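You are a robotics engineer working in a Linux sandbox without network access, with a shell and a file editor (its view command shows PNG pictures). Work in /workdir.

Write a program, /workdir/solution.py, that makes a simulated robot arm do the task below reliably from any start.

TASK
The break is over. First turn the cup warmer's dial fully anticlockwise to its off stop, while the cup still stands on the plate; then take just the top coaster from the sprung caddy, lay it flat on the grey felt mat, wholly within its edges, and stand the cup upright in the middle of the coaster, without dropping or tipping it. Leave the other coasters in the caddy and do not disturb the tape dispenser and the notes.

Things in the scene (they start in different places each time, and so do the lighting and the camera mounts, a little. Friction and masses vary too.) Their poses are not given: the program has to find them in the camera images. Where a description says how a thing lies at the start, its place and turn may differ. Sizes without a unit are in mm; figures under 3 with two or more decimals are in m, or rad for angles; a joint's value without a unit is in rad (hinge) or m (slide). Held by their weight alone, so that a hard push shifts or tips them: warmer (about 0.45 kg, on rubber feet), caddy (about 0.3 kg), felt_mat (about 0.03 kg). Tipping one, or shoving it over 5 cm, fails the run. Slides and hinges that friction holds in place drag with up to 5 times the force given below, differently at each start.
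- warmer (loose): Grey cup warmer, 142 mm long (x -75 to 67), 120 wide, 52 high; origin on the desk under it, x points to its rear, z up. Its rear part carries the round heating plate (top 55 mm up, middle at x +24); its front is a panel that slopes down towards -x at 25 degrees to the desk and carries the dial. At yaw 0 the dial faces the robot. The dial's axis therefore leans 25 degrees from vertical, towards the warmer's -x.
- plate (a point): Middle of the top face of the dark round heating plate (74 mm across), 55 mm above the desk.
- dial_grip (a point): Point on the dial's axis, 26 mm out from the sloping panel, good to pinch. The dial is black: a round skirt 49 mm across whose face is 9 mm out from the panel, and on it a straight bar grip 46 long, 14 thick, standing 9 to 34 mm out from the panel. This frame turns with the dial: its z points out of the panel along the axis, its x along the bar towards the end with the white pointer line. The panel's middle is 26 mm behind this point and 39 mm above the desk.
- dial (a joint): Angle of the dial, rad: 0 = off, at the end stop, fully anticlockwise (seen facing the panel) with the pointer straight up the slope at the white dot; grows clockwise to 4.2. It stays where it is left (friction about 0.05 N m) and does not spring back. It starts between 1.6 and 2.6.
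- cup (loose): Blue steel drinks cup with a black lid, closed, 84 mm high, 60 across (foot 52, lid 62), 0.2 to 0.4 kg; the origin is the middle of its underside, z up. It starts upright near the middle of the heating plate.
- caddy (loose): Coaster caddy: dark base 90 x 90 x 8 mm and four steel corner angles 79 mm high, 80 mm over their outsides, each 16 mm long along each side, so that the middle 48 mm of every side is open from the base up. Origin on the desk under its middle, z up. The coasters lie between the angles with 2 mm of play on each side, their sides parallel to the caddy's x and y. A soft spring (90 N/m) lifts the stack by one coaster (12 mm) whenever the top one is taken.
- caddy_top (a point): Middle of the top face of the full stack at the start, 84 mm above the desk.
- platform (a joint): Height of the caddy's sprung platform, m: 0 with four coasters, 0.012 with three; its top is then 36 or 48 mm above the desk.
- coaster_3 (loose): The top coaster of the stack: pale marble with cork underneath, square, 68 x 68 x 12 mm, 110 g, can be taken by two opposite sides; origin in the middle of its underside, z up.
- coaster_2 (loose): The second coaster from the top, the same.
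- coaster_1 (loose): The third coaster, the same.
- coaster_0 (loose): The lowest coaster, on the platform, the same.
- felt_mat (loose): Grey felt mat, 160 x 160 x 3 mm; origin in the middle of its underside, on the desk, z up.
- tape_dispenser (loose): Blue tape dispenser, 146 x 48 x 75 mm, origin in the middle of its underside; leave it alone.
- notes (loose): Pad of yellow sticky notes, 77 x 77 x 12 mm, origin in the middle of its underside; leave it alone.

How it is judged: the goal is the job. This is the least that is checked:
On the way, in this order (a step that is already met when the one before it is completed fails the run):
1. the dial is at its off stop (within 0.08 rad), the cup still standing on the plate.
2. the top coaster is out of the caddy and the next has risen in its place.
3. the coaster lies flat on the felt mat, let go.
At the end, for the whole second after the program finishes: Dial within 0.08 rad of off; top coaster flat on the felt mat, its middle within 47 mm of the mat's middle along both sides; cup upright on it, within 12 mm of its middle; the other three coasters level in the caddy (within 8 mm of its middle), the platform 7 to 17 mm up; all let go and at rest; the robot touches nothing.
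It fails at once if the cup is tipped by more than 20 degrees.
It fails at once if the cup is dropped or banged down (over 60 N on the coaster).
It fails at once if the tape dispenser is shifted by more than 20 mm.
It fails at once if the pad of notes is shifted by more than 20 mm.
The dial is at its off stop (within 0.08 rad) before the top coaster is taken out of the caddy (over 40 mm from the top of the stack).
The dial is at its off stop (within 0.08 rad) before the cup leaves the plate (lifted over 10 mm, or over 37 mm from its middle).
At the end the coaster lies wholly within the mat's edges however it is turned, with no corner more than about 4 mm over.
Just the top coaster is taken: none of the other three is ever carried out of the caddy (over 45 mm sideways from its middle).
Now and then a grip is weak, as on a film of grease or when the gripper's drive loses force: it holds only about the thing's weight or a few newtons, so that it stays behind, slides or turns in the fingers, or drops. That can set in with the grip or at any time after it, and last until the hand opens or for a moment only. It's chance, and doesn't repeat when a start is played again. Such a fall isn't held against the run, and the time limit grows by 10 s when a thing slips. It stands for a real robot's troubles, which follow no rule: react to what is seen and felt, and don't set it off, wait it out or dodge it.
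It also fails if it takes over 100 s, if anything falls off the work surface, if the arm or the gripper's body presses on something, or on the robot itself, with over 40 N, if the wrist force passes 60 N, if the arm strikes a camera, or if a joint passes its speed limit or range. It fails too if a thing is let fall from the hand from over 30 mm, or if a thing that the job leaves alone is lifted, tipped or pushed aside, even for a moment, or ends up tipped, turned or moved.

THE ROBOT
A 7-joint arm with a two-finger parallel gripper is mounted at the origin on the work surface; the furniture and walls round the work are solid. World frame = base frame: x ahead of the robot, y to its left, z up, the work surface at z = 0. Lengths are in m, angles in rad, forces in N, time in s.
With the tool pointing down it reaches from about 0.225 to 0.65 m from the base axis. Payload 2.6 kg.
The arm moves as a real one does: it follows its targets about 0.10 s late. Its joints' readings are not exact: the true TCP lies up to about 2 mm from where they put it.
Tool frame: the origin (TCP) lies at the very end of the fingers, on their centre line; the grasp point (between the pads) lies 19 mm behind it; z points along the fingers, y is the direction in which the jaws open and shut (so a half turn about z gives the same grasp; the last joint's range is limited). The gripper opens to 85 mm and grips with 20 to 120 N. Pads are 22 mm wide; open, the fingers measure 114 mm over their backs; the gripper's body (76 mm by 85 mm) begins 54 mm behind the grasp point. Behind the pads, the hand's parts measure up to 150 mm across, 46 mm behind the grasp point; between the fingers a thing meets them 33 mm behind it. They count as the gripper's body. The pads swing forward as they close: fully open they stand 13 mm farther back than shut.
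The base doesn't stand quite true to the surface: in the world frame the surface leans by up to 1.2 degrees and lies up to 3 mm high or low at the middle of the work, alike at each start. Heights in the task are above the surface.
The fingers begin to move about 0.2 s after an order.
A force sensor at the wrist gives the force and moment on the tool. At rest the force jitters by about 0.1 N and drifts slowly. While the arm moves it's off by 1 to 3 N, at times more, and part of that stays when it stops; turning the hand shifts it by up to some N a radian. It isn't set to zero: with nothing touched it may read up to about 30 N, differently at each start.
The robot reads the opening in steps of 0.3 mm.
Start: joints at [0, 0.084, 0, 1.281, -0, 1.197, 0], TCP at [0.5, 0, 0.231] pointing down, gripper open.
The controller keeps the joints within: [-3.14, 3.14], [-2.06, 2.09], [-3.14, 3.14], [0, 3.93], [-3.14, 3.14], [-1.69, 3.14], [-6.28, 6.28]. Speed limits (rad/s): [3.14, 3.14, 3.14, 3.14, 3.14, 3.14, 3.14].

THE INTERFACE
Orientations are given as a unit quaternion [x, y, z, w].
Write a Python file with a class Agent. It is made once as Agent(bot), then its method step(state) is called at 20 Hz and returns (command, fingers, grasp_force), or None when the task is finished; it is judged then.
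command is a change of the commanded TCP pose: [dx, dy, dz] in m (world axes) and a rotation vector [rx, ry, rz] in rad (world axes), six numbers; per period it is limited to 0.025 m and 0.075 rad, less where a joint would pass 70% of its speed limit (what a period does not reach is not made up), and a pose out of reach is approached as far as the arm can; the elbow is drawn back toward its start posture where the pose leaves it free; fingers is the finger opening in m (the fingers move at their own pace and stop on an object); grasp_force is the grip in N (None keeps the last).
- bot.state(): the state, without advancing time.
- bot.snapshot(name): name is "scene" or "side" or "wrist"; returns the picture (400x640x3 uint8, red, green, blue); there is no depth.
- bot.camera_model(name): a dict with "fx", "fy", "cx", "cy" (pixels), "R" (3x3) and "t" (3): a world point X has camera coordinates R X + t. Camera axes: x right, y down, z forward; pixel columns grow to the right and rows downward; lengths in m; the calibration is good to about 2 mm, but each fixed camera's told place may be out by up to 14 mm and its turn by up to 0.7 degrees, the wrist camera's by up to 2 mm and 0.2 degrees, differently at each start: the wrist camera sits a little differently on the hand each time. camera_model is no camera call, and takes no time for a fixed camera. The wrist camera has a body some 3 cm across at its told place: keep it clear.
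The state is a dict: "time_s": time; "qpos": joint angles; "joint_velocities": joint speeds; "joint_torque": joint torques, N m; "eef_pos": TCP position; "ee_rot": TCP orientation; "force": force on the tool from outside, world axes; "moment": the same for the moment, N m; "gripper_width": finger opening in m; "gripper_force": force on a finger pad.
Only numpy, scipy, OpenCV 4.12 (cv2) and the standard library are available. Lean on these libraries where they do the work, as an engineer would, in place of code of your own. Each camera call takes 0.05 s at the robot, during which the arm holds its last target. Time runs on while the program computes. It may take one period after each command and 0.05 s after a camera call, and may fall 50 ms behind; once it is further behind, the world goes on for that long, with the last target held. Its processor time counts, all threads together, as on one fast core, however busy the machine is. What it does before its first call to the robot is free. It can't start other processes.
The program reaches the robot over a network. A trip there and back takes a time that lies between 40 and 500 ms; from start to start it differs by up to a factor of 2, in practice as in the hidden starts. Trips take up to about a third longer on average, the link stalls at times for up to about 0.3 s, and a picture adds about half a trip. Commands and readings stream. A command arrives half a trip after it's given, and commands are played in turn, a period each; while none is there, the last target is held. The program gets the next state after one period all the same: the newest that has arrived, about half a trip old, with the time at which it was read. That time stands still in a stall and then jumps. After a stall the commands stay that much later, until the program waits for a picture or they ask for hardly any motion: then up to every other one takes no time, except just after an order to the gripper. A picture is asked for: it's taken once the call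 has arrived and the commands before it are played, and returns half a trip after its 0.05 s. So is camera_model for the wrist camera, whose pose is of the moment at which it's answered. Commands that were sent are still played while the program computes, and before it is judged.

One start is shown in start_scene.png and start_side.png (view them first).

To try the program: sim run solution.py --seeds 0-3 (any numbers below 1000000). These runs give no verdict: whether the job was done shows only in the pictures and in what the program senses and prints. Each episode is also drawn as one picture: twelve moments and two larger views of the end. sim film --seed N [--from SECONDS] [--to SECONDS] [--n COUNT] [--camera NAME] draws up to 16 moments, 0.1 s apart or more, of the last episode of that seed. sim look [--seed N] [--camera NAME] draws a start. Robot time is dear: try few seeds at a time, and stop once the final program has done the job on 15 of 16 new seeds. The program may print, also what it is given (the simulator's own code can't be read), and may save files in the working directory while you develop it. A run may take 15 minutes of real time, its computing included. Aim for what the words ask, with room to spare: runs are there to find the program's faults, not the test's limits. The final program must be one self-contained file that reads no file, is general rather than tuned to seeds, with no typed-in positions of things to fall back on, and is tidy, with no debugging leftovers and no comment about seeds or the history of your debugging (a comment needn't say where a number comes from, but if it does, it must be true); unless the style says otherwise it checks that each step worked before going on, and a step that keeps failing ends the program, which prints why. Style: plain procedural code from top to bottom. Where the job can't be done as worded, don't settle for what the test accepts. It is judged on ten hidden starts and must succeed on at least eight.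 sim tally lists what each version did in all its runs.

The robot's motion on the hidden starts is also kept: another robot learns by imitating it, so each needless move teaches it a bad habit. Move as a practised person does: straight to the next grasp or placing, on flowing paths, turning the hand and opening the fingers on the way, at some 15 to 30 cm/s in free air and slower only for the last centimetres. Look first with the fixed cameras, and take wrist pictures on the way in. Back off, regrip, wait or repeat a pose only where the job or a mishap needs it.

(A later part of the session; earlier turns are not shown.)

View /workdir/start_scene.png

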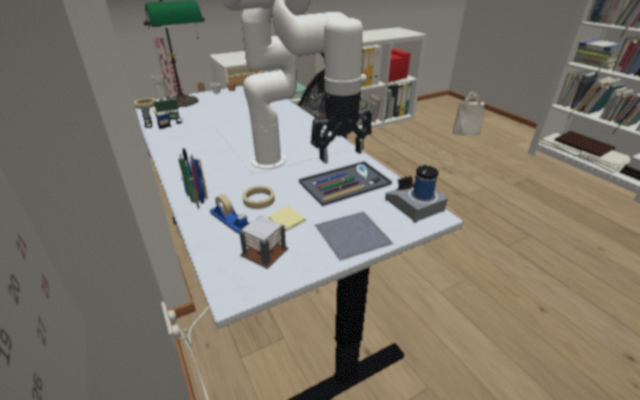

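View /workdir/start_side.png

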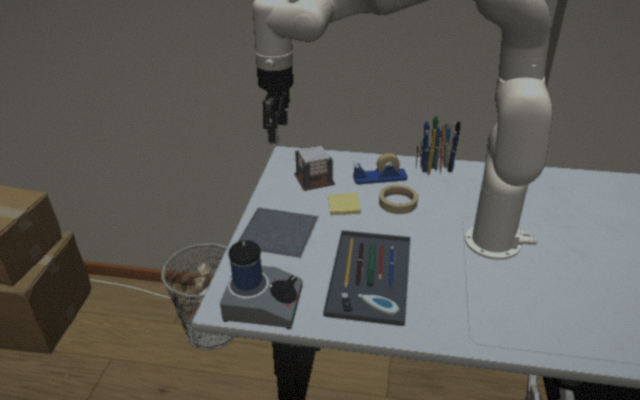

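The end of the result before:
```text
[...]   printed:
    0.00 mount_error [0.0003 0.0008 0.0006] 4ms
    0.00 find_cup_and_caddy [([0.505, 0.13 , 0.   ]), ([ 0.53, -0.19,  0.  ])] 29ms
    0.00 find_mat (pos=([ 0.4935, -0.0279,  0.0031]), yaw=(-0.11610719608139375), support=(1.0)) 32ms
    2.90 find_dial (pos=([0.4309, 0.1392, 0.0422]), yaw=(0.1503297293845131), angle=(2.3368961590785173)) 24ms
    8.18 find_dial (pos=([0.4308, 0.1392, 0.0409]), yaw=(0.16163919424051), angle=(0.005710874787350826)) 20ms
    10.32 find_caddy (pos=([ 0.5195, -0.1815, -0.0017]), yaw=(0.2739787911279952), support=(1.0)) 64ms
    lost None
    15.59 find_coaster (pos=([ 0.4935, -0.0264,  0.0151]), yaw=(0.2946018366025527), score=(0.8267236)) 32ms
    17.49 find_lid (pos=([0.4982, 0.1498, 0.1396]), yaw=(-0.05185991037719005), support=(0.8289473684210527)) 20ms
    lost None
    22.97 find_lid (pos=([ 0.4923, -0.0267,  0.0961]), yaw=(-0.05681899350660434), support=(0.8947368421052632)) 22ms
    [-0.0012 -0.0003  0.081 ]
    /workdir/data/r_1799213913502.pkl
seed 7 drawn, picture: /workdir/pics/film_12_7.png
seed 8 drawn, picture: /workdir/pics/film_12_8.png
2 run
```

View /workdir/pics/film_12_8.png

```bash
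cd /workdir; cat > dev/tr.py <<'E'
import pickle,sys,numpy as np
from scipy.spatial.transform import Rotation as Rot
np.set_printoptions(precision=1,suppress=True,linewidth=200,floatmode='fixed')
L=pickle.load(open(sys.argv[1],'rb'));a,b=float(sys.argv[2]),float(sys.argv[3]);k=int(sys.argv[4]) if len(sys.argv)>4 else 1
F0=L['steps'][0][0]['force'];M0=L['steps'][0][0]['moment']
for st,p,q,f,n in L['steps'][::k]:
    if a<=st['time_s']<=b:
        R=Rot.from_quat(st['ee_rot']);print('%.2f'%st['time_s'],'%.1f'%(p[2]*1e3),st['eef_pos']*1e3,'dR%.3f'%(R*Rot.from_quat(q).inv()).magnitude(),'F',st['force']-F0,'Mz%.2f'%R.inv().apply(st['moment'])[2],'w%.1f g%.0f'%(st['gripper_width']*1e3,st['gripper_force']),*( [st['qpos'].round(2).tolist()] if len(sys.argv)>5 else []),n.split('/',1)[-1])
E
python3 dev/tr.py data/r_1799213913502.pkl 0.9 10.5 2 q;python3 dev/tr.py data/r_1799213913502.pkl 11.2 22.5 
```

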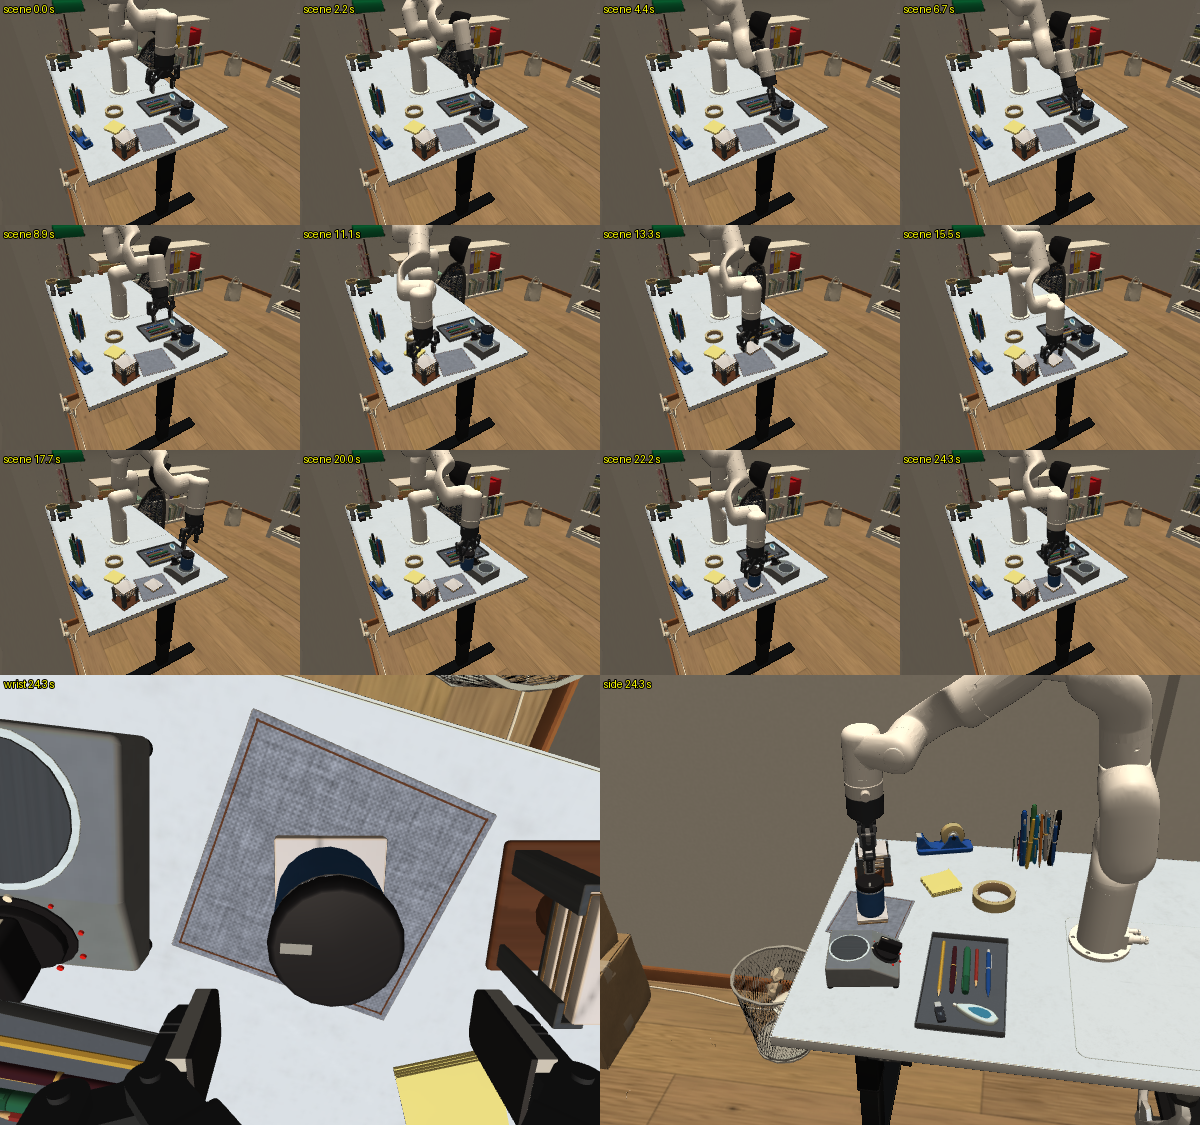

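```text
1.00 229.5 [499.9   0.2 231.2] dR0.139 F [ 0.3 -0.4 -0.2] Mz-0.00 w85.5 g0 [0.0, 0.08, 0.0, 1.28, 0.0, 1.2, 0.0] glide
1.10 227.7 [498.4   2.1 231.0] dR0.228 F [ 0.5  0.2 -0.0] Mz0.00 w85.5 g0 [0.0, 0.07, 0.0, 1.26, 0.01, 1.18, 0.03] glide
1.20 225.7 [494.2   6.9 230.1] dR0.284 F [ 1.3  0.1 -0.1] Mz0.01 w75.5 g0 [0.0, 0.04, 0.0, 1.22, 0.02, 1.15, 0.08] glide
1.30 223.3 [487.4  14.7 228.8] dR0.302 F [1.3 0.5 0.1] Mz0.01 w61.4 g0 [0.01, -0.01, 0.0, 1.15, 0.04, 1.1, 0.18] glide
1.39 220.6 [479.7  23.3 227.1] dR0.313 F [ 0.1 -0.6 -0.4] Mz0.01 w47.9 g0 [0.02, -0.06, 0.01, 1.08, 0.05, 1.04, 0.28] glide
1.49 217.3 [471.1  32.9 225.0] dR0.309 F [ 0.2 -1.4 -0.2] Mz0.01 w36.2 g0 [0.02, -0.12, 0.02, 0.99, 0.07, 0.97, 0.4] glide
1.59 213.3 [462.4  42.8 222.6] dR0.304 F [0.0 0.5 0.0] Mz0.01 w35.9 g0 [0.03, -0.18, 0.04, 0.91, 0.08, 0.9, 0.52] glide
1.68 208.2 [454.2  52.0 219.9] dR0.306 F [-0.8  0.4  0.4] Mz0.02 w35.9 g0 [0.03, -0.23, 0.06, 0.84, 0.08, 0.84, 0.64] glide
1.80 201.5 [443.4  64.3 215.8] dR0.275 F [0.4 1.0 0.7] Mz0.02 w35.9 g0 [0.03, -0.29, 0.1, 0.75, 0.08, 0.77, 0.8] glide
1.90 192.2 [433.7  75.4 211.4] dR0.257 F [ 0.3  0.2 -0.4] Mz0.02 w35.9 g0 [0.03, -0.34, 0.14, 0.68, 0.08, 0.7, 0.94] glide
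1.99 178.3 [424.3  86.1 206.2] dR0.235 F [ 0.1  0.1 -0.3] Mz0.01 w35.9 g0 [0.02, -0.38, 0.18, 0.61, 0.08, 0.65, 1.07] glide
2.09 161.1 [413.5  98.4 198.8] dR0.178 F [-0.1  0.9 -0.8] Mz0.02 w35.9 g0 [0.02, -0.42, 0.24, 0.55, 0.07, 0.59, 1.22] glide
2.18 148.2 [404.0 109.4 190.0] dR0.114 F [-0.4 -0.5  0.9] Mz0.02 w35.9 g0 [0.01, -0.45, 0.29, 0.49, 0.06, 0.53, 1.35] glide
2.20 143.2 [402.3 111.4 188.0] dR0.102 F [0.0 0.1 0.8] Mz0.02 w35.9 g0 [0.01, -0.45, 0.3, 0.48, 0.06, 0.52, 1.37] glide
2.20 143.2 [402.3 111.4 188.0] dR0.102 F [0.0 0.1 0.8] Mz0.02 w35.9 g0 [0.01, -0.45, 0.3, 0.48, 0.06, 0.52, 1.37] look/hold
2.50 142.8 [385.1 129.1 152.8] dR0.019 F [-0.2  0.7 -0.5] Mz0.02 w35.9 g0 [-0.01, -0.44, 0.42, 0.38, 0.02, 0.39, 1.59] reach_in/glide
3.01 140.9 [385.4 130.0 143.2] dR0.064 F [-0.2  0.5 -0.1] Mz0.02 w35.9 g0 [-0.01, -0.41, 0.41, 0.37, -0.02, 0.34, 1.63] reach_in/glide
3.11 137.5 [385.5 130.0 143.1] dR0.155 F [-0.3  0.1  0.1] Mz0.02 w35.9 g0 [-0.01, -0.41, 0.41, 0.37, -0.02, 0.34, 1.63] reach_in/glide
3.21 132.7 [386.0 130.2 142.0] dR0.252 F [-0.0  1.0  0.2] Mz0.02 w35.9 g0 [-0.01, -0.4, 0.41, 0.37, -0.02, 0.34, 1.67] reach_in/glide
3.30 127.7 [387.1 130.5 139.8] dR0.318 F [-0.6  1.1 -0.3] Mz0.01 w35.9 g0 [-0.01, -0.39, 0.42, 0.37, -0.02, 0.33, 1.72] reach_in/glide
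3.41 122.2 [389.1 131.1 135.4] dR0.329 F [-0.0  0.5  0.5] Mz0.02 w35.9 g0 [-0.03, -0.37, 0.43, 0.37, 0.0, 0.31, 1.83] reach_in/glide
3.50 116.3 [390.8 131.6 131.0] dR0.346 F [-0.8  0.6 -0.5] Mz0.02 w35.9 g0 [-0.05, -0.36, 0.45, 0.37, 0.02, 0.29, 1.92] reach_in/glide
3.59 109.2 [392.8 132.1 126.4] dR0.360 F [-0.4  1.0  0.8] Mz0.01 w35.9 g0 [-0.07, -0.34, 0.46, 0.37, 0.04, 0.27, 2.02] reach_in/glide
3.69 99.9 [395.3 132.7 120.9] dR0.352 F [0.4 0.4 0.0] Mz0.01 w35.9 g0 [-0.09, -0.31, 0.48, 0.37, 0.05, 0.24, 2.13] reach_in/glide
3.80 86.9 [398.3 133.5 114.1] dR0.275 F [ 0.6  0.6 -0.1] Mz0.00 w35.9 g0 [-0.12, -0.28, 0.51, 0.37, 0.07, 0.2, 2.26] reach_in/glide
3.89 75.0 [401.5 134.2 107.2] dR0.157 F [1.0 0.3 0.1] Mz-0.00 w35.9 g0 [-0.15, -0.25, 0.54, 0.37, 0.07, 0.17, 2.37] reach_in/glide
4.00 67.0 [406.7 135.0  96.0] dR0.040 F [-0.6  1.2  0.5] Mz-0.01 w35.9 g0 [-0.22, -0.19, 0.6, 0.38, 0.03, 0.11, 2.51] reach_in/glide
4.10 61.6 [412.1 135.9  83.1] dR0.004 F [-0.1  1.2 -1.1] Mz-0.01 w35.9 g0 [-0.36, -0.13, 0.7, 0.39, -0.11, 0.06, 2.65] reach_in/glide
4.21 57.9 [416.1 137.0  72.9] dR0.003 F [-0.4  0.8 -0.7] Mz-0.02 w35.9 g0 [-0.56, -0.07, 0.85, 0.41, -0.33, 0.03, 2.82] reach_in/glide
4.29 56.7 [417.9 137.7  68.4] dR0.004 F [ 0.3  0.7 -0.5] Mz-0.01 w35.9 g0 [-0.7, -0.04, 0.95, 0.43, -0.52, 0.03, 2.96] grip/hold
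4.39 56.7 [419.5 138.4  65.0] dR0.005 F [-0.1  1.4  0.1] Mz-0.00 w35.9 g0 [-0.8, -0.0, 1.02, 0.46, -0.74, 0.04, 3.14] grip/hold
4.51 56.7 [421.5 138.0  62.2] dR0.006 F [ 0.3  0.6 -0.0] Mz-0.01 w35.9 g0 [-0.78, 0.04, 0.98, 0.49, -0.92, 0.06, 3.28] grip/hold
4.60 56.7 [421.9 137.7  61.5] dR0.004 F [-0.1  1.0  0.4] Mz-0.00 w35.9 g0 [-0.74, 0.04, 0.94, 0.5, -0.94, 0.06, 3.29] grip/hold
4.70 56.7 [421.8 138.0  61.4] dR0.003 F [ 0.0  1.2 -0.0] Mz-0.01 w27.6 g0 [-0.7, 0.04, 0.9, 0.5, -0.93, 0.06, 3.29] grip/hold
4.81 56.7 [421.6 138.2  61.4] dR0.009 F [-5.9 -1.0  9.5] Mz-0.05 w12.3 g54 [-0.67, 0.04, 0.86, 0.49, -0.92, 0.06, 3.28] glide
4.91 56.7 [421.7 138.2  61.5] dR0.060 F [-1.5  0.5  2.0] Mz-0.02 w12.3 g52 [-0.63, 0.04, 0.83, 0.49, -0.91, 0.06, 3.27] glide
5.00 56.7 [421.6 138.2  61.5] dR0.155 F [-1.2  0.7  1.2] Mz0.02 w12.3 g52 [-0.6, 0.03, 0.8, 0.49, -0.9, 0.06, 3.27] glide
5.10 56.7 [421.6 138.2  61.5] dR0.265 F [-1.4  0.9  0.9] Mz0.06 w12.3 g52 [-0.57, 0.03, 0.77, 0.49, -0.9, 0.05, 3.24] glide
5.21 56.7 [421.6 138.2  61.5] dR0.332 F [-1.2  0.6  0.8] Mz0.07 w12.3 g52 [-0.54, 0.03, 0.74, 0.49, -0.89, 0.05, 3.17] glide
5.31 56.7 [421.6 138.2  61.4] dR0.359 F [-2.0  1.1  0.9] Mz0.06 w12.3 g52 [-0.52, 0.03, 0.72, 0.49, -0.89, 0.05, 3.06] glide
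5.40 56.7 [421.5 138.2  61.4] dR0.375 F [-2.1  0.1  0.3] Mz0.07 w12.3 g52 [-0.5, 0.03, 0.7, 0.49, -0.89, 0.05, 2.94] glide
5.50 56.7 [421.5 138.2  61.4] dR0.375 F [-2.4  0.4  0.9] Mz0.07 w12.3 g52 [-0.48, 0.03, 0.68, 0.49, -0.89, 0.05, 2.8] glide
5.60 56.7 [421.4 138.2  61.3] dR0.375 F [-2.6 -0.0  1.8] Mz0.09 w12.3 g52 [-0.46, 0.03, 0.66, 0.49, -0.89, 0.05, 2.67] glide
5.70 56.7 [421.4 138.2  61.3] dR0.375 F [-3.4  0.2  0.6] Mz0.09 w12.3 g52 [-0.44, 0.03, 0.64, 0.49, -0.89, 0.05, 2.53] glide
5.80 56.7 [421.3 138.2  61.3] dR0.375 F [-3.3  1.3  1.7] Mz0.10 w12.3 g52 [-0.42, 0.03, 0.62, 0.49, -0.89, 0.05, 2.4] glide
5.90 56.7 [421.3 138.2  61.2] dR0.375 F [-3.2  0.1  1.0] Mz0.09 w12.3 g52 [-0.41, 0.03, 0.61, 0.49, -0.89, 0.05, 2.26] glide
6.00 56.7 [421.3 138.2  61.2] dR0.375 F [-2.4 -0.1  0.7] Mz0.09 w12.3 g52 [-0.39, 0.03, 0.59, 0.49, -0.9, 0.05, 2.13] glide
6.10 56.7 [421.2 138.1  61.2] dR0.375 F [-3.7 -0.4  1.0] Mz0.10 w12.3 g52 [-0.37, 0.03, 0.57, 0.49, -0.9, 0.05, 1.99] glide
6.21 56.7 [421.2 138.1  61.1] dR0.364 F [-3.8  0.1  1.0] Mz0.09 w12.3 g52 [-0.36, 0.03, 0.55, 0.49, -0.9, 0.05, 1.84] glide
6.30 56.7 [421.2 138.0  61.1] dR0.376 F [-3.1 -0.2  0.4] Mz0.10 w12.3 g52 [-0.34, 0.03, 0.54, 0.49, -0.9, 0.05, 1.72] glide
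6.41 56.7 [421.2 138.0  61.1] dR0.364 F [-2.8 -1.1  0.4] Mz0.09 w12.3 g52 [-0.32, 0.03, 0.52, 0.49, -0.9, 0.05, 1.57] glide
6.51 56.7 [421.2 137.9  61.1] dR0.360 F [-2.7 -1.7  0.6] Mz0.09 w12.3 g52 [-0.31, 0.03, 0.51, 0.49, -0.9, 0.04, 1.43] glide
6.61 56.7 [421.3 137.9  61.1] dR0.320 F [-2.3 -0.7  1.0] Mz0.10 w12.3 g52 [-0.3, 0.03, 0.49, 0.49, -0.9, 0.04, 1.3] glide
6.70 56.7 [421.3 137.9  61.1] dR0.246 F [-2.3 -1.2 -0.2] Mz0.10 w12.3 g52 [-0.28, 0.03, 0.48, 0.49, -0.9, 0.04, 1.17] glide
6.81 56.7 [421.3 137.9  61.1] dR0.125 F [-3.3 -1.6  0.3] Mz0.08 w12.3 g52 [-0.27, 0.03, 0.47, 0.49, -0.9, 0.04, 1.04] let_go/hold
6.91 56.7 [421.3 137.9  61.2] dR0.045 F [-2.7 -1.4  0.6] Mz0.08 w12.3 g52 [-0.25, 0.03, 0.45, 0.49, -0.9, 0.04, 0.96] let_go/hold
6.99 56.7 [421.4 137.8  61.2] dR0.011 F [-0.2 -1.2 -0.5] Mz0.29 w12.3 g52 [-0.24, 0.03, 0.44, 0.49, -0.89, 0.04, 0.92] let_go/hold
7.09 56.7 [421.7 137.7  61.3] dR0.004 F [-0.1 -1.2 -1.0] Mz0.31 w12.3 g52 [-0.22, 0.03, 0.42, 0.49, -0.89, 0.04, 0.91] let_go/hold
7.21 57.9 [421.7 137.9  61.4] dR0.003 F [-0.2  0.1 -0.0] Mz0.02 w22.1 g0 [-0.2, 0.03, 0.4, 0.49, -0.89, 0.04, 0.91] glide
7.31 65.5 [421.7 138.2  61.5] dR0.003 F [ 0.2  0.2 -0.1] Mz0.02 w35.6 g0 [-0.19, 0.03, 0.38, 0.49, -0.89, 0.04, 0.91] glide
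7.41 80.2 [421.5 138.2  61.6] dR0.003 F [-0.3 -0.1 -0.6] Mz0.02 w35.9 g0 [-0.17, 0.02, 0.37, 0.48, -0.88, 0.04, 0.9] glide
7.51 100.3 [420.0 137.9  64.7] dR0.006 F [0.6 0.3 0.0] Mz0.02 w35.9 g0 [-0.16, 0.0, 0.37, 0.47, -0.8, 0.04, 0.83] glide
7.60 115.1 [416.8 137.4  71.9] dR0.005 F [ 0.2  0.2 -0.2] Mz0.01 w35.9 g0 [-0.13, -0.04, 0.37, 0.44, -0.62, 0.05, 0.69] glide
7.71 122.7 [410.9 135.7  85.1] dR0.007 F [ 0.1  1.0 -1.3] Mz0.02 w35.9 g0 [-0.04, -0.11, 0.33, 0.4, -0.39, 0.08, 0.5] glide
7.81 123.8 [403.3 134.4 102.3] dR0.007 F [0.6 0.4 1.2] Mz0.02 w35.9 g0 [0.07, -0.2, 0.26, 0.37, -0.23, 0.14, 0.39] look/hold
7.90 123.8 [398.2 134.4 114.8] dR0.006 F [-0.1  0.0  0.1] Mz0.01 w35.9 g0 [0.12, -0.26, 0.22, 0.36, -0.17, 0.19, 0.34] look/hold
8.24 126.2 [394.7 134.1 121.7] dR0.015 F [ 0.1 -0.0 -0.2] Mz0.02 w35.9 g0 [0.15, -0.29, 0.2, 0.36, -0.15, 0.22, 0.33] glide
8.34 131.7 [394.6 134.0 121.5] dR0.041 F [ 0.2  0.1 -0.3] Mz0.02 w35.9 g0 [0.15, -0.29, 0.2, 0.36, -0.15, 0.22, 0.33] glide
8.43 139.9 [395.0 132.3 122.0] dR0.078 F [-0.3  1.1 -0.6] Mz0.02 w35.9 g0 [0.16, -0.29, 0.19, 0.36, -0.15, 0.23, 0.32] glide
8.54 148.5 [398.2 124.1 125.7] dR0.105 F [-0.7  1.6 -0.4] Mz0.02 w40.8 g0 [0.18, -0.3, 0.15, 0.38, -0.13, 0.27, 0.27] glide
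8.64 156.1 [404.2 110.4 132.3] dR0.120 F [-0.6  1.2  0.2] Mz0.01 w55.4 g0 [0.19, -0.3, 0.09, 0.42, -0.09, 0.34, 0.22] glide
8.73 162.5 [411.6  93.2 139.9] dR0.125 F [-0.1  1.7 -0.4] Mz0.02 w68.6 g0 [0.19, -0.29, 0.04, 0.47, -0.07, 0.41, 0.15] glide
8.83 167.7 [421.1  72.0 148.6] dR0.122 F [-0.7  0.4 -1.9] Mz0.02 w82.1 g0 [0.18, -0.27, -0.01, 0.54, -0.04, 0.5, 0.09] glide
8.93 171.6 [430.5  50.1 156.1] dR0.116 F [ 0.9  0.3 -1.9] Mz0.01 w85.0 g0 [0.17, -0.24, -0.05, 0.61, -0.03, 0.59, 0.04] glide
9.03 174.2 [439.9  27.8 162.2] dR0.109 F [ 1.3  0.1 -0.1] Mz0.01 w85.0 g0 [0.15, -0.21, -0.09, 0.68, -0.02, 0.66, -0.01] glide
9.12 175.3 [448.7   7.0 166.6] dR0.104 F [ 0.9 -1.6  0.9] Mz0.01 w85.0 g0 [0.13, -0.16, -0.11, 0.75, -0.01, 0.73, -0.05] glide
9.23 175.0 [459.2 -17.9 170.5] dR0.091 F [-0.5  0.5 -0.9] Mz0.00 w85.0 g0 [0.1, -0.11, -0.14, 0.84, 0.0, 0.8, -0.1] glide
9.34 173.6 [469.9 -43.2 172.7] dR0.077 F [ 0.3  0.3 -0.3] Mz0.01 w85.0 g0 [0.07, -0.05, -0.17, 0.93, 0.01, 0.86, -0.15] glide
9.43 171.0 [479.0 -64.8 173.3] dR0.068 F [ 0.2  0.3 -1.2] Mz0.01 w85.0 g0 [0.04, 0.01, -0.18, 1.0, 0.02, 0.9, -0.19] glide
9.53 166.5 [489.1 -88.5 172.5] dR0.054 F [-0.9  1.2 -0.0] Mz0.01 w85.0 g0 [0.01, 0.08, -0.2, 1.08, 0.03, 0.95, -0.23] glide
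9.63 158.9 [ 499.1 -112.3  170.7] dR0.040 F [-0.1  0.1  0.5] Mz0.01 w85.0 g0 [-0.02, 0.14, -0.21, 1.16, 0.05, 0.98, -0.27] glide
9.74 148.9 [ 509.3 -136.6  167.4] dR0.024 F [-0.2  1.3  1.2] Mz0.00 w85.0 g0 [-0.06, 0.21, -0.22, 1.24, 0.06, 1.02, -0.31] glide
9.84 140.4 [ 519.2 -159.5  162.2] dR0.014 F [1.3 0.3 0.5] Mz0.00 w85.0 g0 [-0.1, 0.27, -0.22, 1.32, 0.07, 1.04, -0.35] glide
9.94 139.0 [ 527.1 -178.8  153.7] dR0.009 F [ 1.2 -0.5  0.8] Mz0.01 w85.0 g0 [-0.13, 0.33, -0.22, 1.37, 0.08, 1.04, -0.38] look/hold
10.04 139.0 [ 530.5 -188.6  143.5] dR0.006 F [ 0.8 -0.4 -0.7] Mz-0.00 w85.0 g0 [-0.15, 0.37, -0.22, 1.39, 0.09, 1.03, -0.4] look/hold
10.43 133.8 [ 531.4 -189.6  136.5] dR0.023 F [0.0 0.2 0.1] Mz0.01 w85.0 g0 [-0.17, 0.38, -0.19, 1.39, 0.08, 1.01, -0.4] reach_in/glide
11.28 67.1 [ 518.9 -181.2   81.4] dR0.002 F [ 0.3  0.4 -0.0] Mz0.01 w85.0 g0 grip/hold
11.32 67.1 [ 519.2 -181.3   81.5] dR0.001 F [0.2 0.1 0.1] Mz0.01 w85.0 g0 grip/hold
11.37 67.1 [ 519.6 -181.4   81.3] dR0.001 F [ 0.3 -0.2  0.8] Mz0.01 w85.0 g0 grip/hold
11.43 67.1 [ 520.0 -181.6   78.8] dR0.002 F [-0.0  0.4  0.5] Mz0.00 w85.0 g0 grip/hold
11.47 67.1 [ 520.0 -181.6   76.8] dR0.002 F [0.4 0.1 0.2] Mz-0.00 w85.0 g0 grip/hold
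11.53 67.1 [ 519.7 -181.5   73.0] dR0.001 F [ 0.7  0.0 -0.0] Mz0.01 w85.0 g0 grip/hold
11.58 67.1 [ 519.6 -181.4   70.6] dR0.001 F [0.6 0.3 0.3] Mz0.01 w85.0 g0 grip/hold
11.63 67.1 [ 519.5 -181.4   68.7] dR0.000 F [ 0.4  0.2 -0.5] Mz0.01 w85.0 g0 grip/hold
11.68 67.1 [ 519.4 -181.3   67.7] dR0.000 F [ 0.3 -0.1 -0.3] Mz-0.00 w85.0 g0 grip/hold
11.72 67.1 [ 519.3 -181.3   67.2] dR0.001 F [ 0.1  0.0 -0.1] Mz0.01 w85.0 g0 grip/hold
11.78 67.1 [ 519.4 -181.3   67.2] dR0.000 F [ 0.3 -0.0  0.3] Mz0.01 w85.0 g0 grip/hold
11.83 67.1 [ 519.5 -181.4   67.3] dR0.000 F [ 0.2 -0.1  0.2] Mz0.00 w80.6 g0 grip/hold
11.88 67.1 [ 519.6 -181.4   67.4] dR0.001 F [0.2 0.1 0.3] Mz0.00 w74.0 g0 grip/hold
11.93 67.1 [ 519.6 -181.4   67.4] dR0.001 F [-0.6 -0.9  1.2] Mz0.01 w68.3 g1 grip/hold
11.98 68.6 [ 519.6 -181.4   67.5] dR0.001 F [ 0.1 -0.1  0.4] Mz0.00 w66.6 g33 carry/glide
12.03 72.3 [ 519.6 -181.4   67.5] dR0.001 F [0.2 0.0 0.2] Mz0.01 w66.6 g33 carry/glide
12.07 78.2 [ 519.6 -181.4   67.5] dR0.001 F [-0.0 -0.0  0.1] Mz0.01 w66.6 g33 carry/glide
12.12 84.8 [ 519.6 -181.5   67.5] dR0.001 F [-0.0 -0.1  0.2] Mz0.01 w66.6 g33 carry/glide
12.18 89.4 [ 519.6 -181.5   67.5] dR0.001 F [ 0.0 -0.0  0.2] Mz0.01 w66.6 g33 carry/glide
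12.22 91.9 [ 519.6 -181.5   67.5] dR0.001 F [0.2 0.1 0.1] Mz0.00 w66.6 g33 carry/glide
12.28 94.0 [ 519.6 -181.5   67.5] dR0.001 F [ 0.0 -0.1  0.2] Mz0.01 w66.6 g33 carry/glide
12.32 95.7 [ 519.6 -181.5   67.5] dR0.001 F [0.1 0.0 0.1] Mz0.00 w66.6 g33 carry/glide
12.38 97.0 [ 519.5 -181.4   67.9] dR0.001 F [ 0.8 -0.4 -0.4] Mz-0.00 w66.6 g33 carry/glide
12.43 98.0 [ 519.3 -181.3   69.3] dR0.001 F [ 0.4 -0.3 -1.0] Mz0.01 w66.6 g34 carry/glide
12.47 98.7 [ 519.0 -181.2   71.9] dR0.002 F [ 0.9 -0.1 -1.2] Mz0.01 w66.6 g34 carry/glide
12.53 99.0 [ 518.7 -181.1   77.6] dR0.003 F [ 0.0  0.4 -2.1] Mz0.01 w66.6 g34 carry/glide
12.57 99.1 [ 519.0 -181.2   82.6] dR0.002 F [-0.1 -0.1 -1.4] Mz-0.00 w66.6 g34 carry/glide
12.62 98.6 [ 519.4 -181.3   87.1] dR0.001 F [ 0.1 -0.1 -0.6] Mz0.00 w66.6 g34 carry/glide
12.68 97.3 [ 519.7 -180.7   91.6] dR0.002 F [ 0.1 -0.6 -0.5] Mz0.00 w66.6 g34 carry/glide
12.73 94.9 [ 519.0 -177.9   94.4] dR0.002 F [ 0.5 -1.1 -1.0] Mz0.01 w66.6 g34 carry/glide
12.78 90.8 [ 518.2 -173.9   95.9] dR0.003 F [ 0.2 -0.9 -0.6] Mz-0.00 w66.6 g34 carry/glide
12.82 85.5 [ 516.9 -166.8   97.2] dR0.003 F [ 0.6 -1.1 -0.5] Mz0.00 w66.6 g34 carry/glide
12.88 79.3 [ 514.9 -155.3   98.3] dR0.003 F [ 1.4 -1.8 -1.1] Mz0.01 w66.6 g34 carry/glide
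12.93 72.1 [ 513.2 -145.4   98.8] dR0.003 F [ 1.5 -0.6 -2.1] Mz0.00 w66.6 g34 carry/glide
12.97 63.4 [ 511.1 -132.3   99.1] dR0.002 F [ 0.7 -0.6 -1.5] Mz0.00 w66.6 g34 carry/glide
13.03 52.7 [ 508.5 -116.5   99.1] dR0.001 F [ 0.6 -0.8 -2.3] Mz0.01 w66.6 g34 carry/glide
13.07 43.2 [ 506.7 -105.2   98.8] dR0.001 F [ 1.1 -0.6 -0.5] Mz-0.00 w66.6 g34 carry/glide
13.13 35.2 [504.3 -89.7  97.4] dR0.001 F [ 0.9 -0.2 -1.1] Mz0.00 w66.6 g34 carry/glide
13.18 28.6 [502.6 -78.8  95.5] dR0.002 F [ 0.3 -0.2 -0.9] Mz-0.00 w66.6 g34 carry/glide
13.22 23.2 [500.7 -66.5  91.9] dR0.002 F [ 0.0  0.5 -1.5] Mz0.01 w66.6 g34 carry/glide
13.28 18.8 [499.0 -56.0  87.0] dR0.003 F [ 0.2  1.7 -0.5] Mz0.01 w66.6 g34 carry/glide
13.32 15.1 [497.6 -47.9  80.9] dR0.003 F [-0.1  2.5 -0.3] Mz0.00 w66.6 g34 carry/glide
13.38 12.1 [496.5 -41.2  72.5] dR0.004 F [-1.1  1.2 -0.1] Mz0.01 w66.6 g34 carry/glide
13.43 9.7 [495.9 -37.3  63.8] dR0.004 F [-0.2  0.3 -0.1] Mz0.00 w66.6 g34 carry/glide
13.48 7.6 [495.3 -34.1  54.0] dR0.003 F [-0.2 -0.3 -0.8] Mz0.00 w66.6 g34 carry/glide
13.53 6.0 [494.4 -31.7  44.3] dR0.002 F [ 1.3 -1.0 -1.6] Mz0.01 w66.6 g34 carry/glide
13.57 4.6 [493.7 -30.3  37.1] dR0.002 F [-0.2 -0.1 -0.9] Mz0.01 w66.6 g34 carry/glide
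13.63 3.5 [493.2 -29.1  28.8] dR0.002 F [ 0.9 -0.1 -1.1] Mz0.00 w66.6 g34 carry/glide
13.68 2.6 [493.0 -28.5  23.2] dR0.002 F [ 0.4  0.3 -1.6] Mz0.01 w66.6 g34 carry/glide
13.73 1.9 [492.9 -28.2  18.7] dR0.002 F [-0.4  0.2 -1.6] Mz0.01 w66.6 g34 carry/glide
13.78 1.5 [492.9 -28.0  15.5] dR0.002 F [ 0.3  0.6 -0.9] Mz0.00 w66.6 g34 carry
13.83 1.1 [492.9 -27.8  11.9] dR0.002 F [ 0.8  0.1 -1.1] Mz0.01 w66.6 g34 carry
13.88 0.7 [493.0 -27.8   9.9] dR0.001 F [ 0.2 -0.1 -1.1] Mz-0.00 w66.6 g34 carry
13.93 0.3 [493.0 -27.7   7.5] dR0.001 F [ 0.2  0.5 -0.8] Mz0.00 w66.6 g34 carry
13.98 -0.1 [493.1 -27.7   5.9] dR0.001 F [ 0.2 -0.1 -1.0] Mz0.01 w66.6 g34 carry
14.03 -0.5 [493.2 -27.7   4.9] dR0.001 F [ 0.3  0.5 -0.6] Mz0.01 w66.6 g34 carry
14.07 -0.9 [493.2 -27.7   3.7] dR0.001 F [-0.3  0.2 -1.1] Mz0.00 w66.6 g34 carry
14.13 -1.3 [493.2 -27.7   2.6] dR0.001 F [-0.2  0.1 -1.0] Mz0.00 w66.6 g34 carry
14.18 -1.7 [493.2 -27.7   2.1] dR0.001 F [ 0.1  0.1 -1.0] Mz0.00 w66.6 g34 carry
14.23 -2.1 [493.2 -27.7   1.5] dR0.001 F [ 0.3  0.0 -1.0] Mz0.01 w66.6 g34 carry
14.28 -2.5 [493.3 -27.7   1.1] dR0.000 F [ 0.3  0.1 -0.8] Mz-0.00 w66.6 g34 carry
14.32 -2.9 [493.3 -27.7   0.8] dR0.000 F [ 0.4  0.2 -0.8] Mz0.01 w66.6 g34 carry
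14.38 -3.3 [493.3 -27.7   0.4] dR0.000 F [ 0.4  0.2 -0.9] Mz0.01 w66.6 g34 carry
14.42 0.1 [493.4 -27.7   0.1] dR0.000 F [-1.5  0.2  3.6] Mz0.02 w66.6 g34 carry
14.47 0.1 [493.7 -27.8   0.1] dR0.001 F [-1.0  0.4  4.3] Mz0.00 w66.6 g34 let_go/hold
14.53 0.1 [494.1 -27.8   0.1] dR0.002 F [-1.4  0.2  6.3] Mz-0.00 w66.6 g34 let_go/hold
14.57 0.1 [494.4 -27.8   0.0] dR0.003 F [-2.0  0.4  7.5] Mz0.00 w66.6 g34 let_go/hold
14.63 0.1 [494.7 -27.8  -0.0] dR0.004 F [-2.2  0.2  9.4] Mz-0.00 w66.6 g35 let_go/hold
14.68 0.1 [495.0 -27.8  -0.0] dR0.005 F [-2.7  0.1 10.9] Mz-0.01 w66.6 g35 let_go/hold
14.73 0.1 [495.3 -27.9  -0.1] dR0.006 F [-3.0  0.1 12.9] Mz-0.01 w66.6 g35 let_go/hold
14.75 0.1 [495.4 -27.9  -0.1] dR0.006 F [-3.2  0.2 13.3] Mz-0.01 w66.6 g35 let_go/hold
14.75 0.1 [495.4 -27.9  -0.1] dR0.006 F [-3.2  0.2 13.3] Mz-0.01 w66.6 g35 let_go/hold
14.88 0.1 [494.2 -27.8   0.5] dR0.002 F [-0.3 -0.1 -1.6] Mz0.00 w66.6 g34 let_go/hold
14.93 0.1 [493.8 -27.8   0.7] dR0.001 F [ 0.1  0.1 -1.1] Mz0.01 w66.6 g34 let_go/hold
14.97 0.1 [493.7 -27.8   0.7] dR0.001 F [ 0.1  0.2 -0.9] Mz0.00 w66.6 g34 let_go/hold
15.03 0.1 [493.6 -27.8   0.6] dR0.001 F [0.1 0.1 0.2] Mz0.01 w70.0 g0 look/hold
15.08 0.1 [493.6 -27.8   0.6] dR0.001 F [ 0.2 -0.1  0.1] Mz0.00 w77.8 g0 look/hold
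15.13 0.1 [493.7 -27.8   0.6] dR0.001 F [0.2 0.1 0.2] Mz0.01 w84.1 g0 look/hold
15.18 2.1 [493.7 -27.8   0.6] dR0.001 F [ 0.3  0.0 -0.0] Mz0.00 w85.0 g0 glide
15.65 6.0 [493.7 -27.8   0.6] dR0.001 F [0.2 0.0 0.0] Mz0.01 w85.0 g0 glide
15.70 12.1 [493.7 -27.8   0.6] dR0.001 F [0.2 0.0 0.0] Mz0.01 w85.0 g0 glide
15.74 20.3 [493.7 -27.8   0.6] dR0.001 F [ 0.3  0.1 -0.1] Mz0.00 w85.0 g0 glide
15.80 30.7 [493.5 -27.7   1.1] dR0.000 F [ 0.4 -0.2 -0.5] Mz0.00 w85.0 g0 glide
15.84 43.1 [493.2 -27.7   2.4] dR0.001 F [ 0.0 -0.3 -0.9] Mz0.00 w85.0 g0 glide
15.89 56.3 [492.9 -27.7   5.7] dR0.002 F [ 0.5 -0.7 -0.8] Mz0.01 w85.0 g0 glide
15.94 69.4 [492.9 -27.6  10.7] dR0.002 F [ 0.6 -0.3 -0.7] Mz0.00 w85.0 g0 glide
15.99 82.4 [492.7 -27.5  17.7] dR0.002 F [ 0.2 -0.6 -2.3] Mz0.01 w85.0 g0 glide
16.03 95.4 [492.6 -27.2  25.3] dR0.003 F [-0.1 -0.9 -0.9] Mz0.00 w85.0 g0 glide
16.09 108.2 [492.7 -26.7  38.4] dR0.003 F [-1.0 -0.1 -1.5] Mz-0.00 w85.0 g0 glide
16.14 120.8 [493.0 -25.9  51.2] dR0.002 F [-0.0  0.5 -0.8] Mz0.01 w85.0 g0 glide
16.20 133.1 [493.5 -24.6  66.8] dR0.001 F [ 1.0  0.3 -0.7] Mz0.00 w85.0 g0 glide
16.25 144.6 [493.8 -22.9  80.2] dR0.000 F [ 0.1 -0.1  0.3] Mz0.00 w85.0 g0 glide
16.30 153.9 [494.0 -20.8  93.3] dR0.001 F [-0.5 -0.1  0.1] Mz0.00 w85.0 g0 glide
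16.34 160.5 [494.2 -18.5 104.2] dR0.001 F [ 0.9 -0.2 -0.0] Mz0.01 w85.0 g0 glide
16.39 165.1 [494.4 -15.1 117.0] dR0.001 F [ 0.2 -0.6 -0.5] Mz0.01 w85.0 g0 glide
16.44 169.2 [494.6 -10.7 129.4] dR0.002 F [-0.0 -0.2 -0.2] Mz0.00 w85.0 g0 glide
16.49 172.7 [495.0  -5.1 141.1] dR0.002 F [-0.3  0.7 -0.1] Mz0.00 w85.0 g0 glide
16.55 175.0 [495.7   2.7 152.7] dR0.004 F [-0.1 -0.8  0.4] Mz-0.00 w85.0 g0 glide
16.60 176.3 [496.2  10.3 160.2] dR0.005 F [-0.0 -1.3  0.9] Mz0.01 w85.0 g0 glide
16.64 176.9 [496.5  17.4 164.8] dR0.005 F [-0.2 -0.8 -0.1] Mz-0.01 w85.0 g0 glide
16.68 176.8 [496.7  25.4 168.5] dR0.004 F [-0.2 -0.9  0.7] Mz0.01 w85.0 g0 glide
16.75 176.1 [497.2  40.8 173.1] dR0.004 F [ 0.7 -0.6  1.3] Mz0.01 w85.0 g0 glide
16.79 175.0 [497.6  51.4 175.1] dR0.003 F [0.4 0.4 1.4] Mz0.00 w85.0 g0 glide
16.85 173.8 [498.1  66.1 176.9] dR0.003 F [ 0.0  0.1 -0.1] Mz0.00 w85.0 g0 glide
16.89 172.7 [498.5  76.4 177.5] dR0.003 F [0.4 0.9 0.4] Mz0.00 w85.0 g0 glide
16.93 171.8 [498.9  86.9 177.7] dR0.002 F [0.6 1.5 1.6] Mz0.00 w85.0 g0 glide
16.98 171.2 [499.4  99.9 177.3] dR0.002 F [ 0.6 -0.1  0.7] Mz-0.00 w85.0 g0 glide
17.03 170.9 [499.8 112.7 176.5] dR0.002 F [0.1 0.0 0.9] Mz0.01 w85.0 g0 glide
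17.10 170.9 [500.2 127.8 175.0] dR0.002 F [-0.2  1.7  2.0] Mz0.01 w85.0 g0 look/hold
17.14 170.9 [500.4 135.5 173.9] dR0.003 F [0.4 1.5 0.2] Mz0.00 w85.0 g0 look/hold
17.20 170.9 [500.5 143.7 172.7] dR0.003 F [0.3 1.3 0.4] Mz0.00 w85.0 g0 look/hold
17.25 169.5 [500.6 148.3 171.8] dR0.003 F [0.2 0.7 0.7] Mz0.00 w85.0 g0 reach_in/glide
17.54 166.1 [501.0 150.9 171.3] dR0.001 F [ 0.0 -0.1  0.0] Mz0.00 w85.0 g0 reach_in/glide
17.58 160.5 [501.0 150.8 171.3] dR0.001 F [0.0 0.0 0.1] Mz0.01 w85.0 g0 reach_in/glide
17.60 152.8 [501.0 150.8 171.3] dR0.001 F [ 0.0 -0.1  0.0] Mz0.01 w85.0 g0 reach_in/glide
17.60 143.2 [501.0 150.8 171.3] dR0.001 F [ 0.0 -0.1  0.0] Mz0.01 w85.0 g0 reach_in/glide
17.60 134.4 [501.0 150.8 171.3] dR0.001 F [ 0.0 -0.1  0.0] Mz0.01 w85.0 g0 reach_in/glide
17.77 127.2 [501.0 150.7 168.7] dR0.002 F [0.5 0.4 0.0] Mz0.01 w85.0 g0 reach_in/glide
17.82 121.3 [500.5 150.6 167.1] dR0.001 F [ 0.2  0.4 -0.7] Mz0.00 w85.0 g0 reach_in/glide
17.88 116.4 [500.5 150.6 165.5] dR0.001 F [-0.3  0.6  0.9] Mz0.00 w85.0 g0 reach_in/glide
17.93 112.4 [500.6 150.6 161.7] dR0.004 F [ 0.1 -0.7  1.6] Mz0.00 w85.0 g0 reach_in/glide
17.98 109.0 [500.3 150.5 155.2] dR0.005 F [0.6 0.0 0.7] Mz0.00 w85.0 g0 reach_in/glide
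18.04 106.3 [499.5 150.2 145.0] dR0.004 F [0.5 0.3 0.3] Mz0.01 w85.0 g0 reach_in/glide
18.09 104.1 [498.8 150.0 136.0] dR0.002 F [ 0.2  0.4 -0.2] Mz-0.00 w85.0 g0 reach_in/glide
18.14 102.2 [498.3 149.8 128.2] dR0.000 F [-0.1 -0.1 -0.8] Mz0.01 w85.0 g0 reach_in/glide
18.18 101.0 [498.1 149.8 122.8] dR0.001 F [-0.1 -0.4 -0.2] Mz0.01 w85.0 g0 reach_in/glide
18.23 101.0 [498.0 149.8 118.2] dR0.001 F [ 0.3 -0.7 -0.3] Mz0.01 w85.0 g0 grip/hold
18.28 101.0 [498.0 149.8 113.1] dR0.001 F [ 0.5  0.1 -0.1] Mz0.01 w85.0 g0 grip/hold
18.32 101.0 [498.0 149.8 110.2] dR0.001 F [ 0.2 -0.1 -0.2] Mz0.00 w85.0 g0 grip/hold
18.38 101.0 [498.0 149.8 107.3] dR0.001 F [0.1 0.2 0.4] Mz0.02 w85.0 g0 grip/hold
18.44 101.0 [498.1 149.8 104.3] dR0.000 F [ 0.3 -0.3  0.1] Mz0.00 w85.0 g0 grip/hold
18.48 101.0 [498.2 149.9 102.9] dR0.000 F [-0.0 -0.5  0.0] Mz0.01 w85.0 g0 grip/hold
18.53 101.0 [498.1 149.8 101.6] dR0.000 F [-0.1 -0.1 -0.1] Mz0.00 w85.0 g0 grip/hold
18.57 101.0 [498.1 149.8 101.1] dR0.000 F [0.3 0.0 0.0] Mz-0.00 w85.0 g0 grip/hold
18.64 101.0 [498.2 149.8 101.1] dR0.000 F [ 0.3  0.1 -0.1] Mz0.01 w85.0 g0 grip/hold
18.69 101.0 [498.3 149.9 101.2] dR0.000 F [0.3 0.0 0.0] Mz-0.00 w80.6 g0 grip/hold
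18.73 101.0 [498.3 149.9 101.3] dR0.001 F [ 0.2 -0.0  0.1] Mz0.01 w76.1 g0 grip/hold
18.79 101.0 [498.4 149.9 101.3] dR0.001 F [ 0.2  0.0 -0.0] Mz0.00 w66.9 g0 grip/hold
18.83 102.5 [498.4 150.0 101.5] dR0.001 F [-1.6 -0.8 10.4] Mz-0.00 w61.4 g28 carry/glide
18.88 106.2 [498.7 150.0 101.8] dR0.002 F [0.4 0.4 0.9] Mz0.01 w61.1 g27 carry/glide
18.93 112.1 [498.7 150.0 101.8] dR0.002 F [0.2 0.2 1.1] Mz0.01 w61.1 g27 carry/glide
18.98 119.4 [498.7 150.0 101.8] dR0.002 F [0.1 0.3 1.2] Mz0.00 w61.1 g27 carry/glide
19.03 124.9 [498.7 150.0 101.8] dR0.002 F [0.2 0.2 1.2] Mz0.01 w61.1 g27 carry/glide
19.09 128.2 [498.7 150.0 101.8] dR0.002 F [0.3 0.3 0.7] Mz0.01 w61.1 g27 carry/glide
19.13 130.0 [498.5 149.9 101.9] dR0.001 F [ 0.5  0.1 -3.0] Mz0.00 w61.1 g28 carry/glide
19.18 131.5 [497.7 149.7 102.5] dR0.002 F [-0.1  0.0 -5.0] Mz0.01 w61.1 g28 carry/glide
19.23 132.8 [497.0 149.5 105.0] dR0.004 F [ 0.1  0.7 -5.5] Mz0.01 w61.1 g28 carry/glide
19.27 133.8 [496.8 149.4 108.9] dR0.005 F [ 0.3  0.2 -5.4] Mz0.00 w61.1 g28 carry/glide
19.34 134.7 [497.0 149.5 117.2] dR0.005 F [ 1.0 -0.4 -3.3] Mz0.00 w61.1 g28 carry/glide
19.38 135.3 [497.5 149.6 122.2] dR0.003 F [ 1.4  0.3 -2.3] Mz0.00 w61.1 g28 carry/glide
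19.43 135.7 [498.0 149.6 126.6] dR0.001 F [ 0.2  0.7 -2.2] Mz0.01 w61.1 g28 carry/glide
19.48 135.9 [498.1 148.6 129.4] dR0.001 F [ 0.2  1.5 -2.9] Mz0.01 w61.1 g28 carry/glide
19.54 136.0 [497.7 145.1 131.2] dR0.002 F [ 1.1  1.8 -3.7] Mz0.01 w61.1 g28 carry/glide
19.59 135.9 [497.4 139.4 132.4] dR0.003 F [-0.1  2.5 -3.9] Mz0.00 w61.1 g28 carry/glide
19.63 135.6 [497.1 132.7 133.1] dR0.004 F [-0.7  2.0 -2.8] Mz0.01 w61.1 g28 carry/glide
19.69 134.9 [496.8 120.8 134.0] dR0.004 F [-0.4  3.2 -2.5] Mz0.01 w61.1 g28 carry/glide
19.74 133.6 [496.5 108.4 134.5] dR0.004 F [-0.2  1.3 -3.2] Mz0.01 w61.1 g28 carry/glide
19.79 131.6 [496.2  95.0 134.9] dR0.003 F [-0.3 -0.1 -3.8] Mz0.01 w61.1 g28 carry/glide
19.84 128.7 [495.9  81.4 135.1] dR0.003 F [-0.4  0.7 -3.0] Mz0.01 w61.1 g28 carry/glide
19.88 125.2 [495.6  70.0 135.2] dR0.002 F [ 0.5  0.3 -3.0] Mz0.01 w61.1 g28 carry/glide
19.93 121.0 [495.3  58.8 135.2] dR0.002 F [ 0.8  0.4 -3.2] Mz0.01 w61.1 g28 carry/glide
19.98 116.5 [494.9  43.1 134.9] dR0.002 F [ 0.5  0.4 -3.7] Mz0.01 w61.1 g28 carry/glide
20.04 111.4 [494.5  27.6 134.2] dR0.002 F [ 0.4  1.5 -2.4] Mz0.01 w61.1 g28 carry/glide
20.09 104.3 [494.2  14.4 132.9] dR0.001 F [ 0.2  1.1 -1.8] Mz0.01 w61.1 g28 carry/glide
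20.13 96.3 [494.0   3.8 131.3] dR0.001 F [-0.0  0.2 -3.0] Mz0.00 w61.1 g28 carry/glide
20.19 89.6 [493.7  -9.2 128.1] dR0.002 F [ 0.4 -1.1 -3.1] Mz0.01 w61.1 g28 carry/glide
20.24 84.1 [493.4 -17.7 124.7] dR0.003 F [ 0.6 -1.6 -3.9] Mz0.00 w61.1 g28 carry/glide
20.29 79.6 [493.2 -23.5 120.6] dR0.004 F [ 0.1 -1.2 -2.6] Mz0.01 w61.1 g28 carry/glide
20.34 75.9 [493.1 -26.5 116.0] dR0.004 F [ 0.3 -1.8 -3.1] Mz0.00 w61.1 g28 carry/glide
20.39 72.9 [493.2 -27.3 110.6] dR0.003 F [-0.2 -1.3 -2.7] Mz0.00 w61.1 g28 carry/glide
20.44 70.4 [493.3 -27.3 103.9] dR0.002 F [-1.0  0.7 -3.4] Mz0.01 w61.1 g28 carry/glide
20.48 68.3 [493.2 -27.0  97.7] dR0.002 F [-1.0  1.1 -3.7] Mz0.01 w61.1 g28 carry/glide
20.54 66.7 [492.8 -26.6  89.5] dR0.002 F [-0.5  0.2 -4.3] Mz0.01 w61.1 g28 carry/glide
20.59 65.3 [492.4 -26.4  83.6] dR0.003 F [ 0.5 -0.4 -4.5] Mz0.00 w61.1 g28 carry/glide
20.64 64.2 [492.3 -26.3  78.8] dR0.004 F [ 0.4  0.2 -4.1] Mz0.00 w61.1 g28 carry/glide
20.68 63.2 [492.2 -26.2  76.1] dR0.004 F [ 0.5  0.3 -4.3] Mz0.01 w61.1 g28 carry/glide
20.73 62.5 [492.2 -26.2  72.8] dR0.004 F [ 0.3 -0.0 -3.9] Mz-0.00 w61.1 g28 carry/glide
20.78 62.1 [492.4 -26.2  69.8] dR0.004 F [ 0.1  0.2 -4.3] Mz0.01 w61.1 g28 carry
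20.83 61.7 [492.4 -26.2  67.7] dR0.003 F [ 0.6  0.0 -3.8] Mz0.00 w61.1 g28 carry
20.88 61.3 [492.5 -26.2  66.1] dR0.003 F [ 0.1  0.3 -3.7] Mz0.00 w61.1 g28 carry
20.93 60.9 [492.5 -26.2  64.7] dR0.003 F [ 0.3  0.3 -3.9] Mz0.01 w61.1 g28 carry
20.99 60.5 [492.5 -26.2  63.3] dR0.003 F [-0.0 -0.2 -3.6] Mz-0.00 w61.1 g28 carry
21.04 60.1 [492.5 -26.2  62.4] dR0.003 F [-0.2  0.1 -3.9] Mz0.00 w61.1 g28 carry
21.07 59.7 [492.6 -26.2  61.9] dR0.003 F [-0.1  0.3 -3.9] Mz-0.00 w61.1 g28 carry
21.14 59.3 [492.6 -26.2  61.2] dR0.003 F [ 0.3 -0.1 -3.7] Mz0.01 w61.1 g28 carry
21.19 58.9 [492.6 -26.2  60.9] dR0.003 F [ 0.3 -0.2 -3.6] Mz-0.00 w61.1 g28 carry
21.23 58.5 [492.6 -26.2  60.6] dR0.003 F [ 0.3 -0.0 -3.5] Mz0.01 w61.1 g28 carry
21.29 58.1 [492.7 -26.2  60.1] dR0.002 F [ 0.2 -0.0 -3.6] Mz0.00 w61.1 g28 carry
21.34 57.7 [492.7 -26.2  59.8] dR0.002 F [-0.0  0.3 -3.7] Mz0.00 w61.1 g28 carry
21.39 59.6 [492.8 -26.2  59.6] dR0.002 F [-1.3  0.5  1.1] Mz-0.00 w61.1 g28 carry
21.43 59.6 [493.1 -26.2  59.6] dR0.001 F [-1.1  0.3  1.2] Mz0.00 w61.1 g28 let_go/hold
21.48 59.6 [493.3 -26.2  59.5] dR0.000 F [-1.9  0.2  3.1] Mz-0.01 w61.1 g28 let_go/hold
21.54 59.6 [493.7 -26.2  59.5] dR0.001 F [-2.3  0.4  5.1] Mz-0.01 w61.1 g29 let_go/hold
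21.58 59.6 [493.9 -26.2  59.5] dR0.002 F [-2.9  0.2  6.3] Mz-0.01 w61.1 g29 let_go/hold
21.63 59.6 [494.1 -26.2  59.5] dR0.002 F [-3.1  0.3  7.7] Mz-0.01 w61.1 g29 let_go/hold
21.69 59.6 [494.0 -26.2  59.6] dR0.002 F [-0.0  0.2 -2.6] Mz0.01 w61.1 g28 let_go/hold
21.73 59.6 [493.6 -26.2  59.7] dR0.001 F [ 0.2 -0.1 -2.8] Mz0.01 w61.1 g28 let_go/hold
21.78 59.6 [493.3 -26.2  59.6] dR0.000 F [ 0.4 -0.2 -1.8] Mz0.00 w61.1 g28 let_go/hold
21.82 59.6 [493.3 -26.2  59.6] dR0.000 F [ 0.5  0.1 -2.2] Mz0.00 w61.1 g28 let_go/hold
21.88 60.8 [493.3 -26.2  59.6] dR0.000 F [-0.1  0.1  0.4] Mz-0.00 w64.6 g0 glide
21.93 64.1 [493.5 -26.2  59.8] dR0.000 F [ 0.0 -0.1  0.2] Mz-0.00 w71.5 g0 glide
21.98 69.4 [493.6 -26.3  59.9] dR0.001 F [ 0.0 -0.2  0.1] Mz0.00 w78.4 g0 glide
22.02 76.6 [493.6 -26.3  59.9] dR0.001 F [0.0 0.0 0.3] Mz0.00 w83.5 g0 glide
22.08 85.8 [493.7 -26.3  60.0] dR0.001 F [ 0.2 -0.0  0.0] Mz-0.00 w85.0 g0 glide
22.12 97.1 [493.7 -26.3  60.0] dR0.001 F [ 0.1 -0.2  0.2] Mz0.00 w85.0 g0 glide
22.18 108.3 [493.5 -26.3  60.2] dR0.000 F [-0.0 -0.3 -0.3] Mz-0.01 w85.0 g0 glide
22.23 117.5 [493.4 -26.2  61.0] dR0.000 F [-0.2 -0.3 -0.8] Mz-0.00 w85.0 g0 glide
22.29 124.8 [493.0 -26.2  64.6] dR0.001 F [ 0.0 -0.5 -0.9] Mz0.00 w85.0 g0 glide
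22.34 130.0 [492.8 -26.2  69.6] dR0.002 F [ 0.3 -0.2 -1.4] Mz-0.00 w85.0 g0 glide
22.39 133.3 [492.7 -26.2  76.6] dR0.003 F [ 0.5  0.0 -0.9] Mz-0.00 w85.0 g0 glide
22.43 134.6 [492.7 -26.2  84.1] dR0.003 F [ 0.7  0.3 -1.0] Mz-0.00 w85.0 g0 glide
22.48 134.6 [492.9 -26.2  94.6] dR0.002 F [ 0.4  0.0 -0.9] Mz0.00 w85.0 g0 look/hold
```

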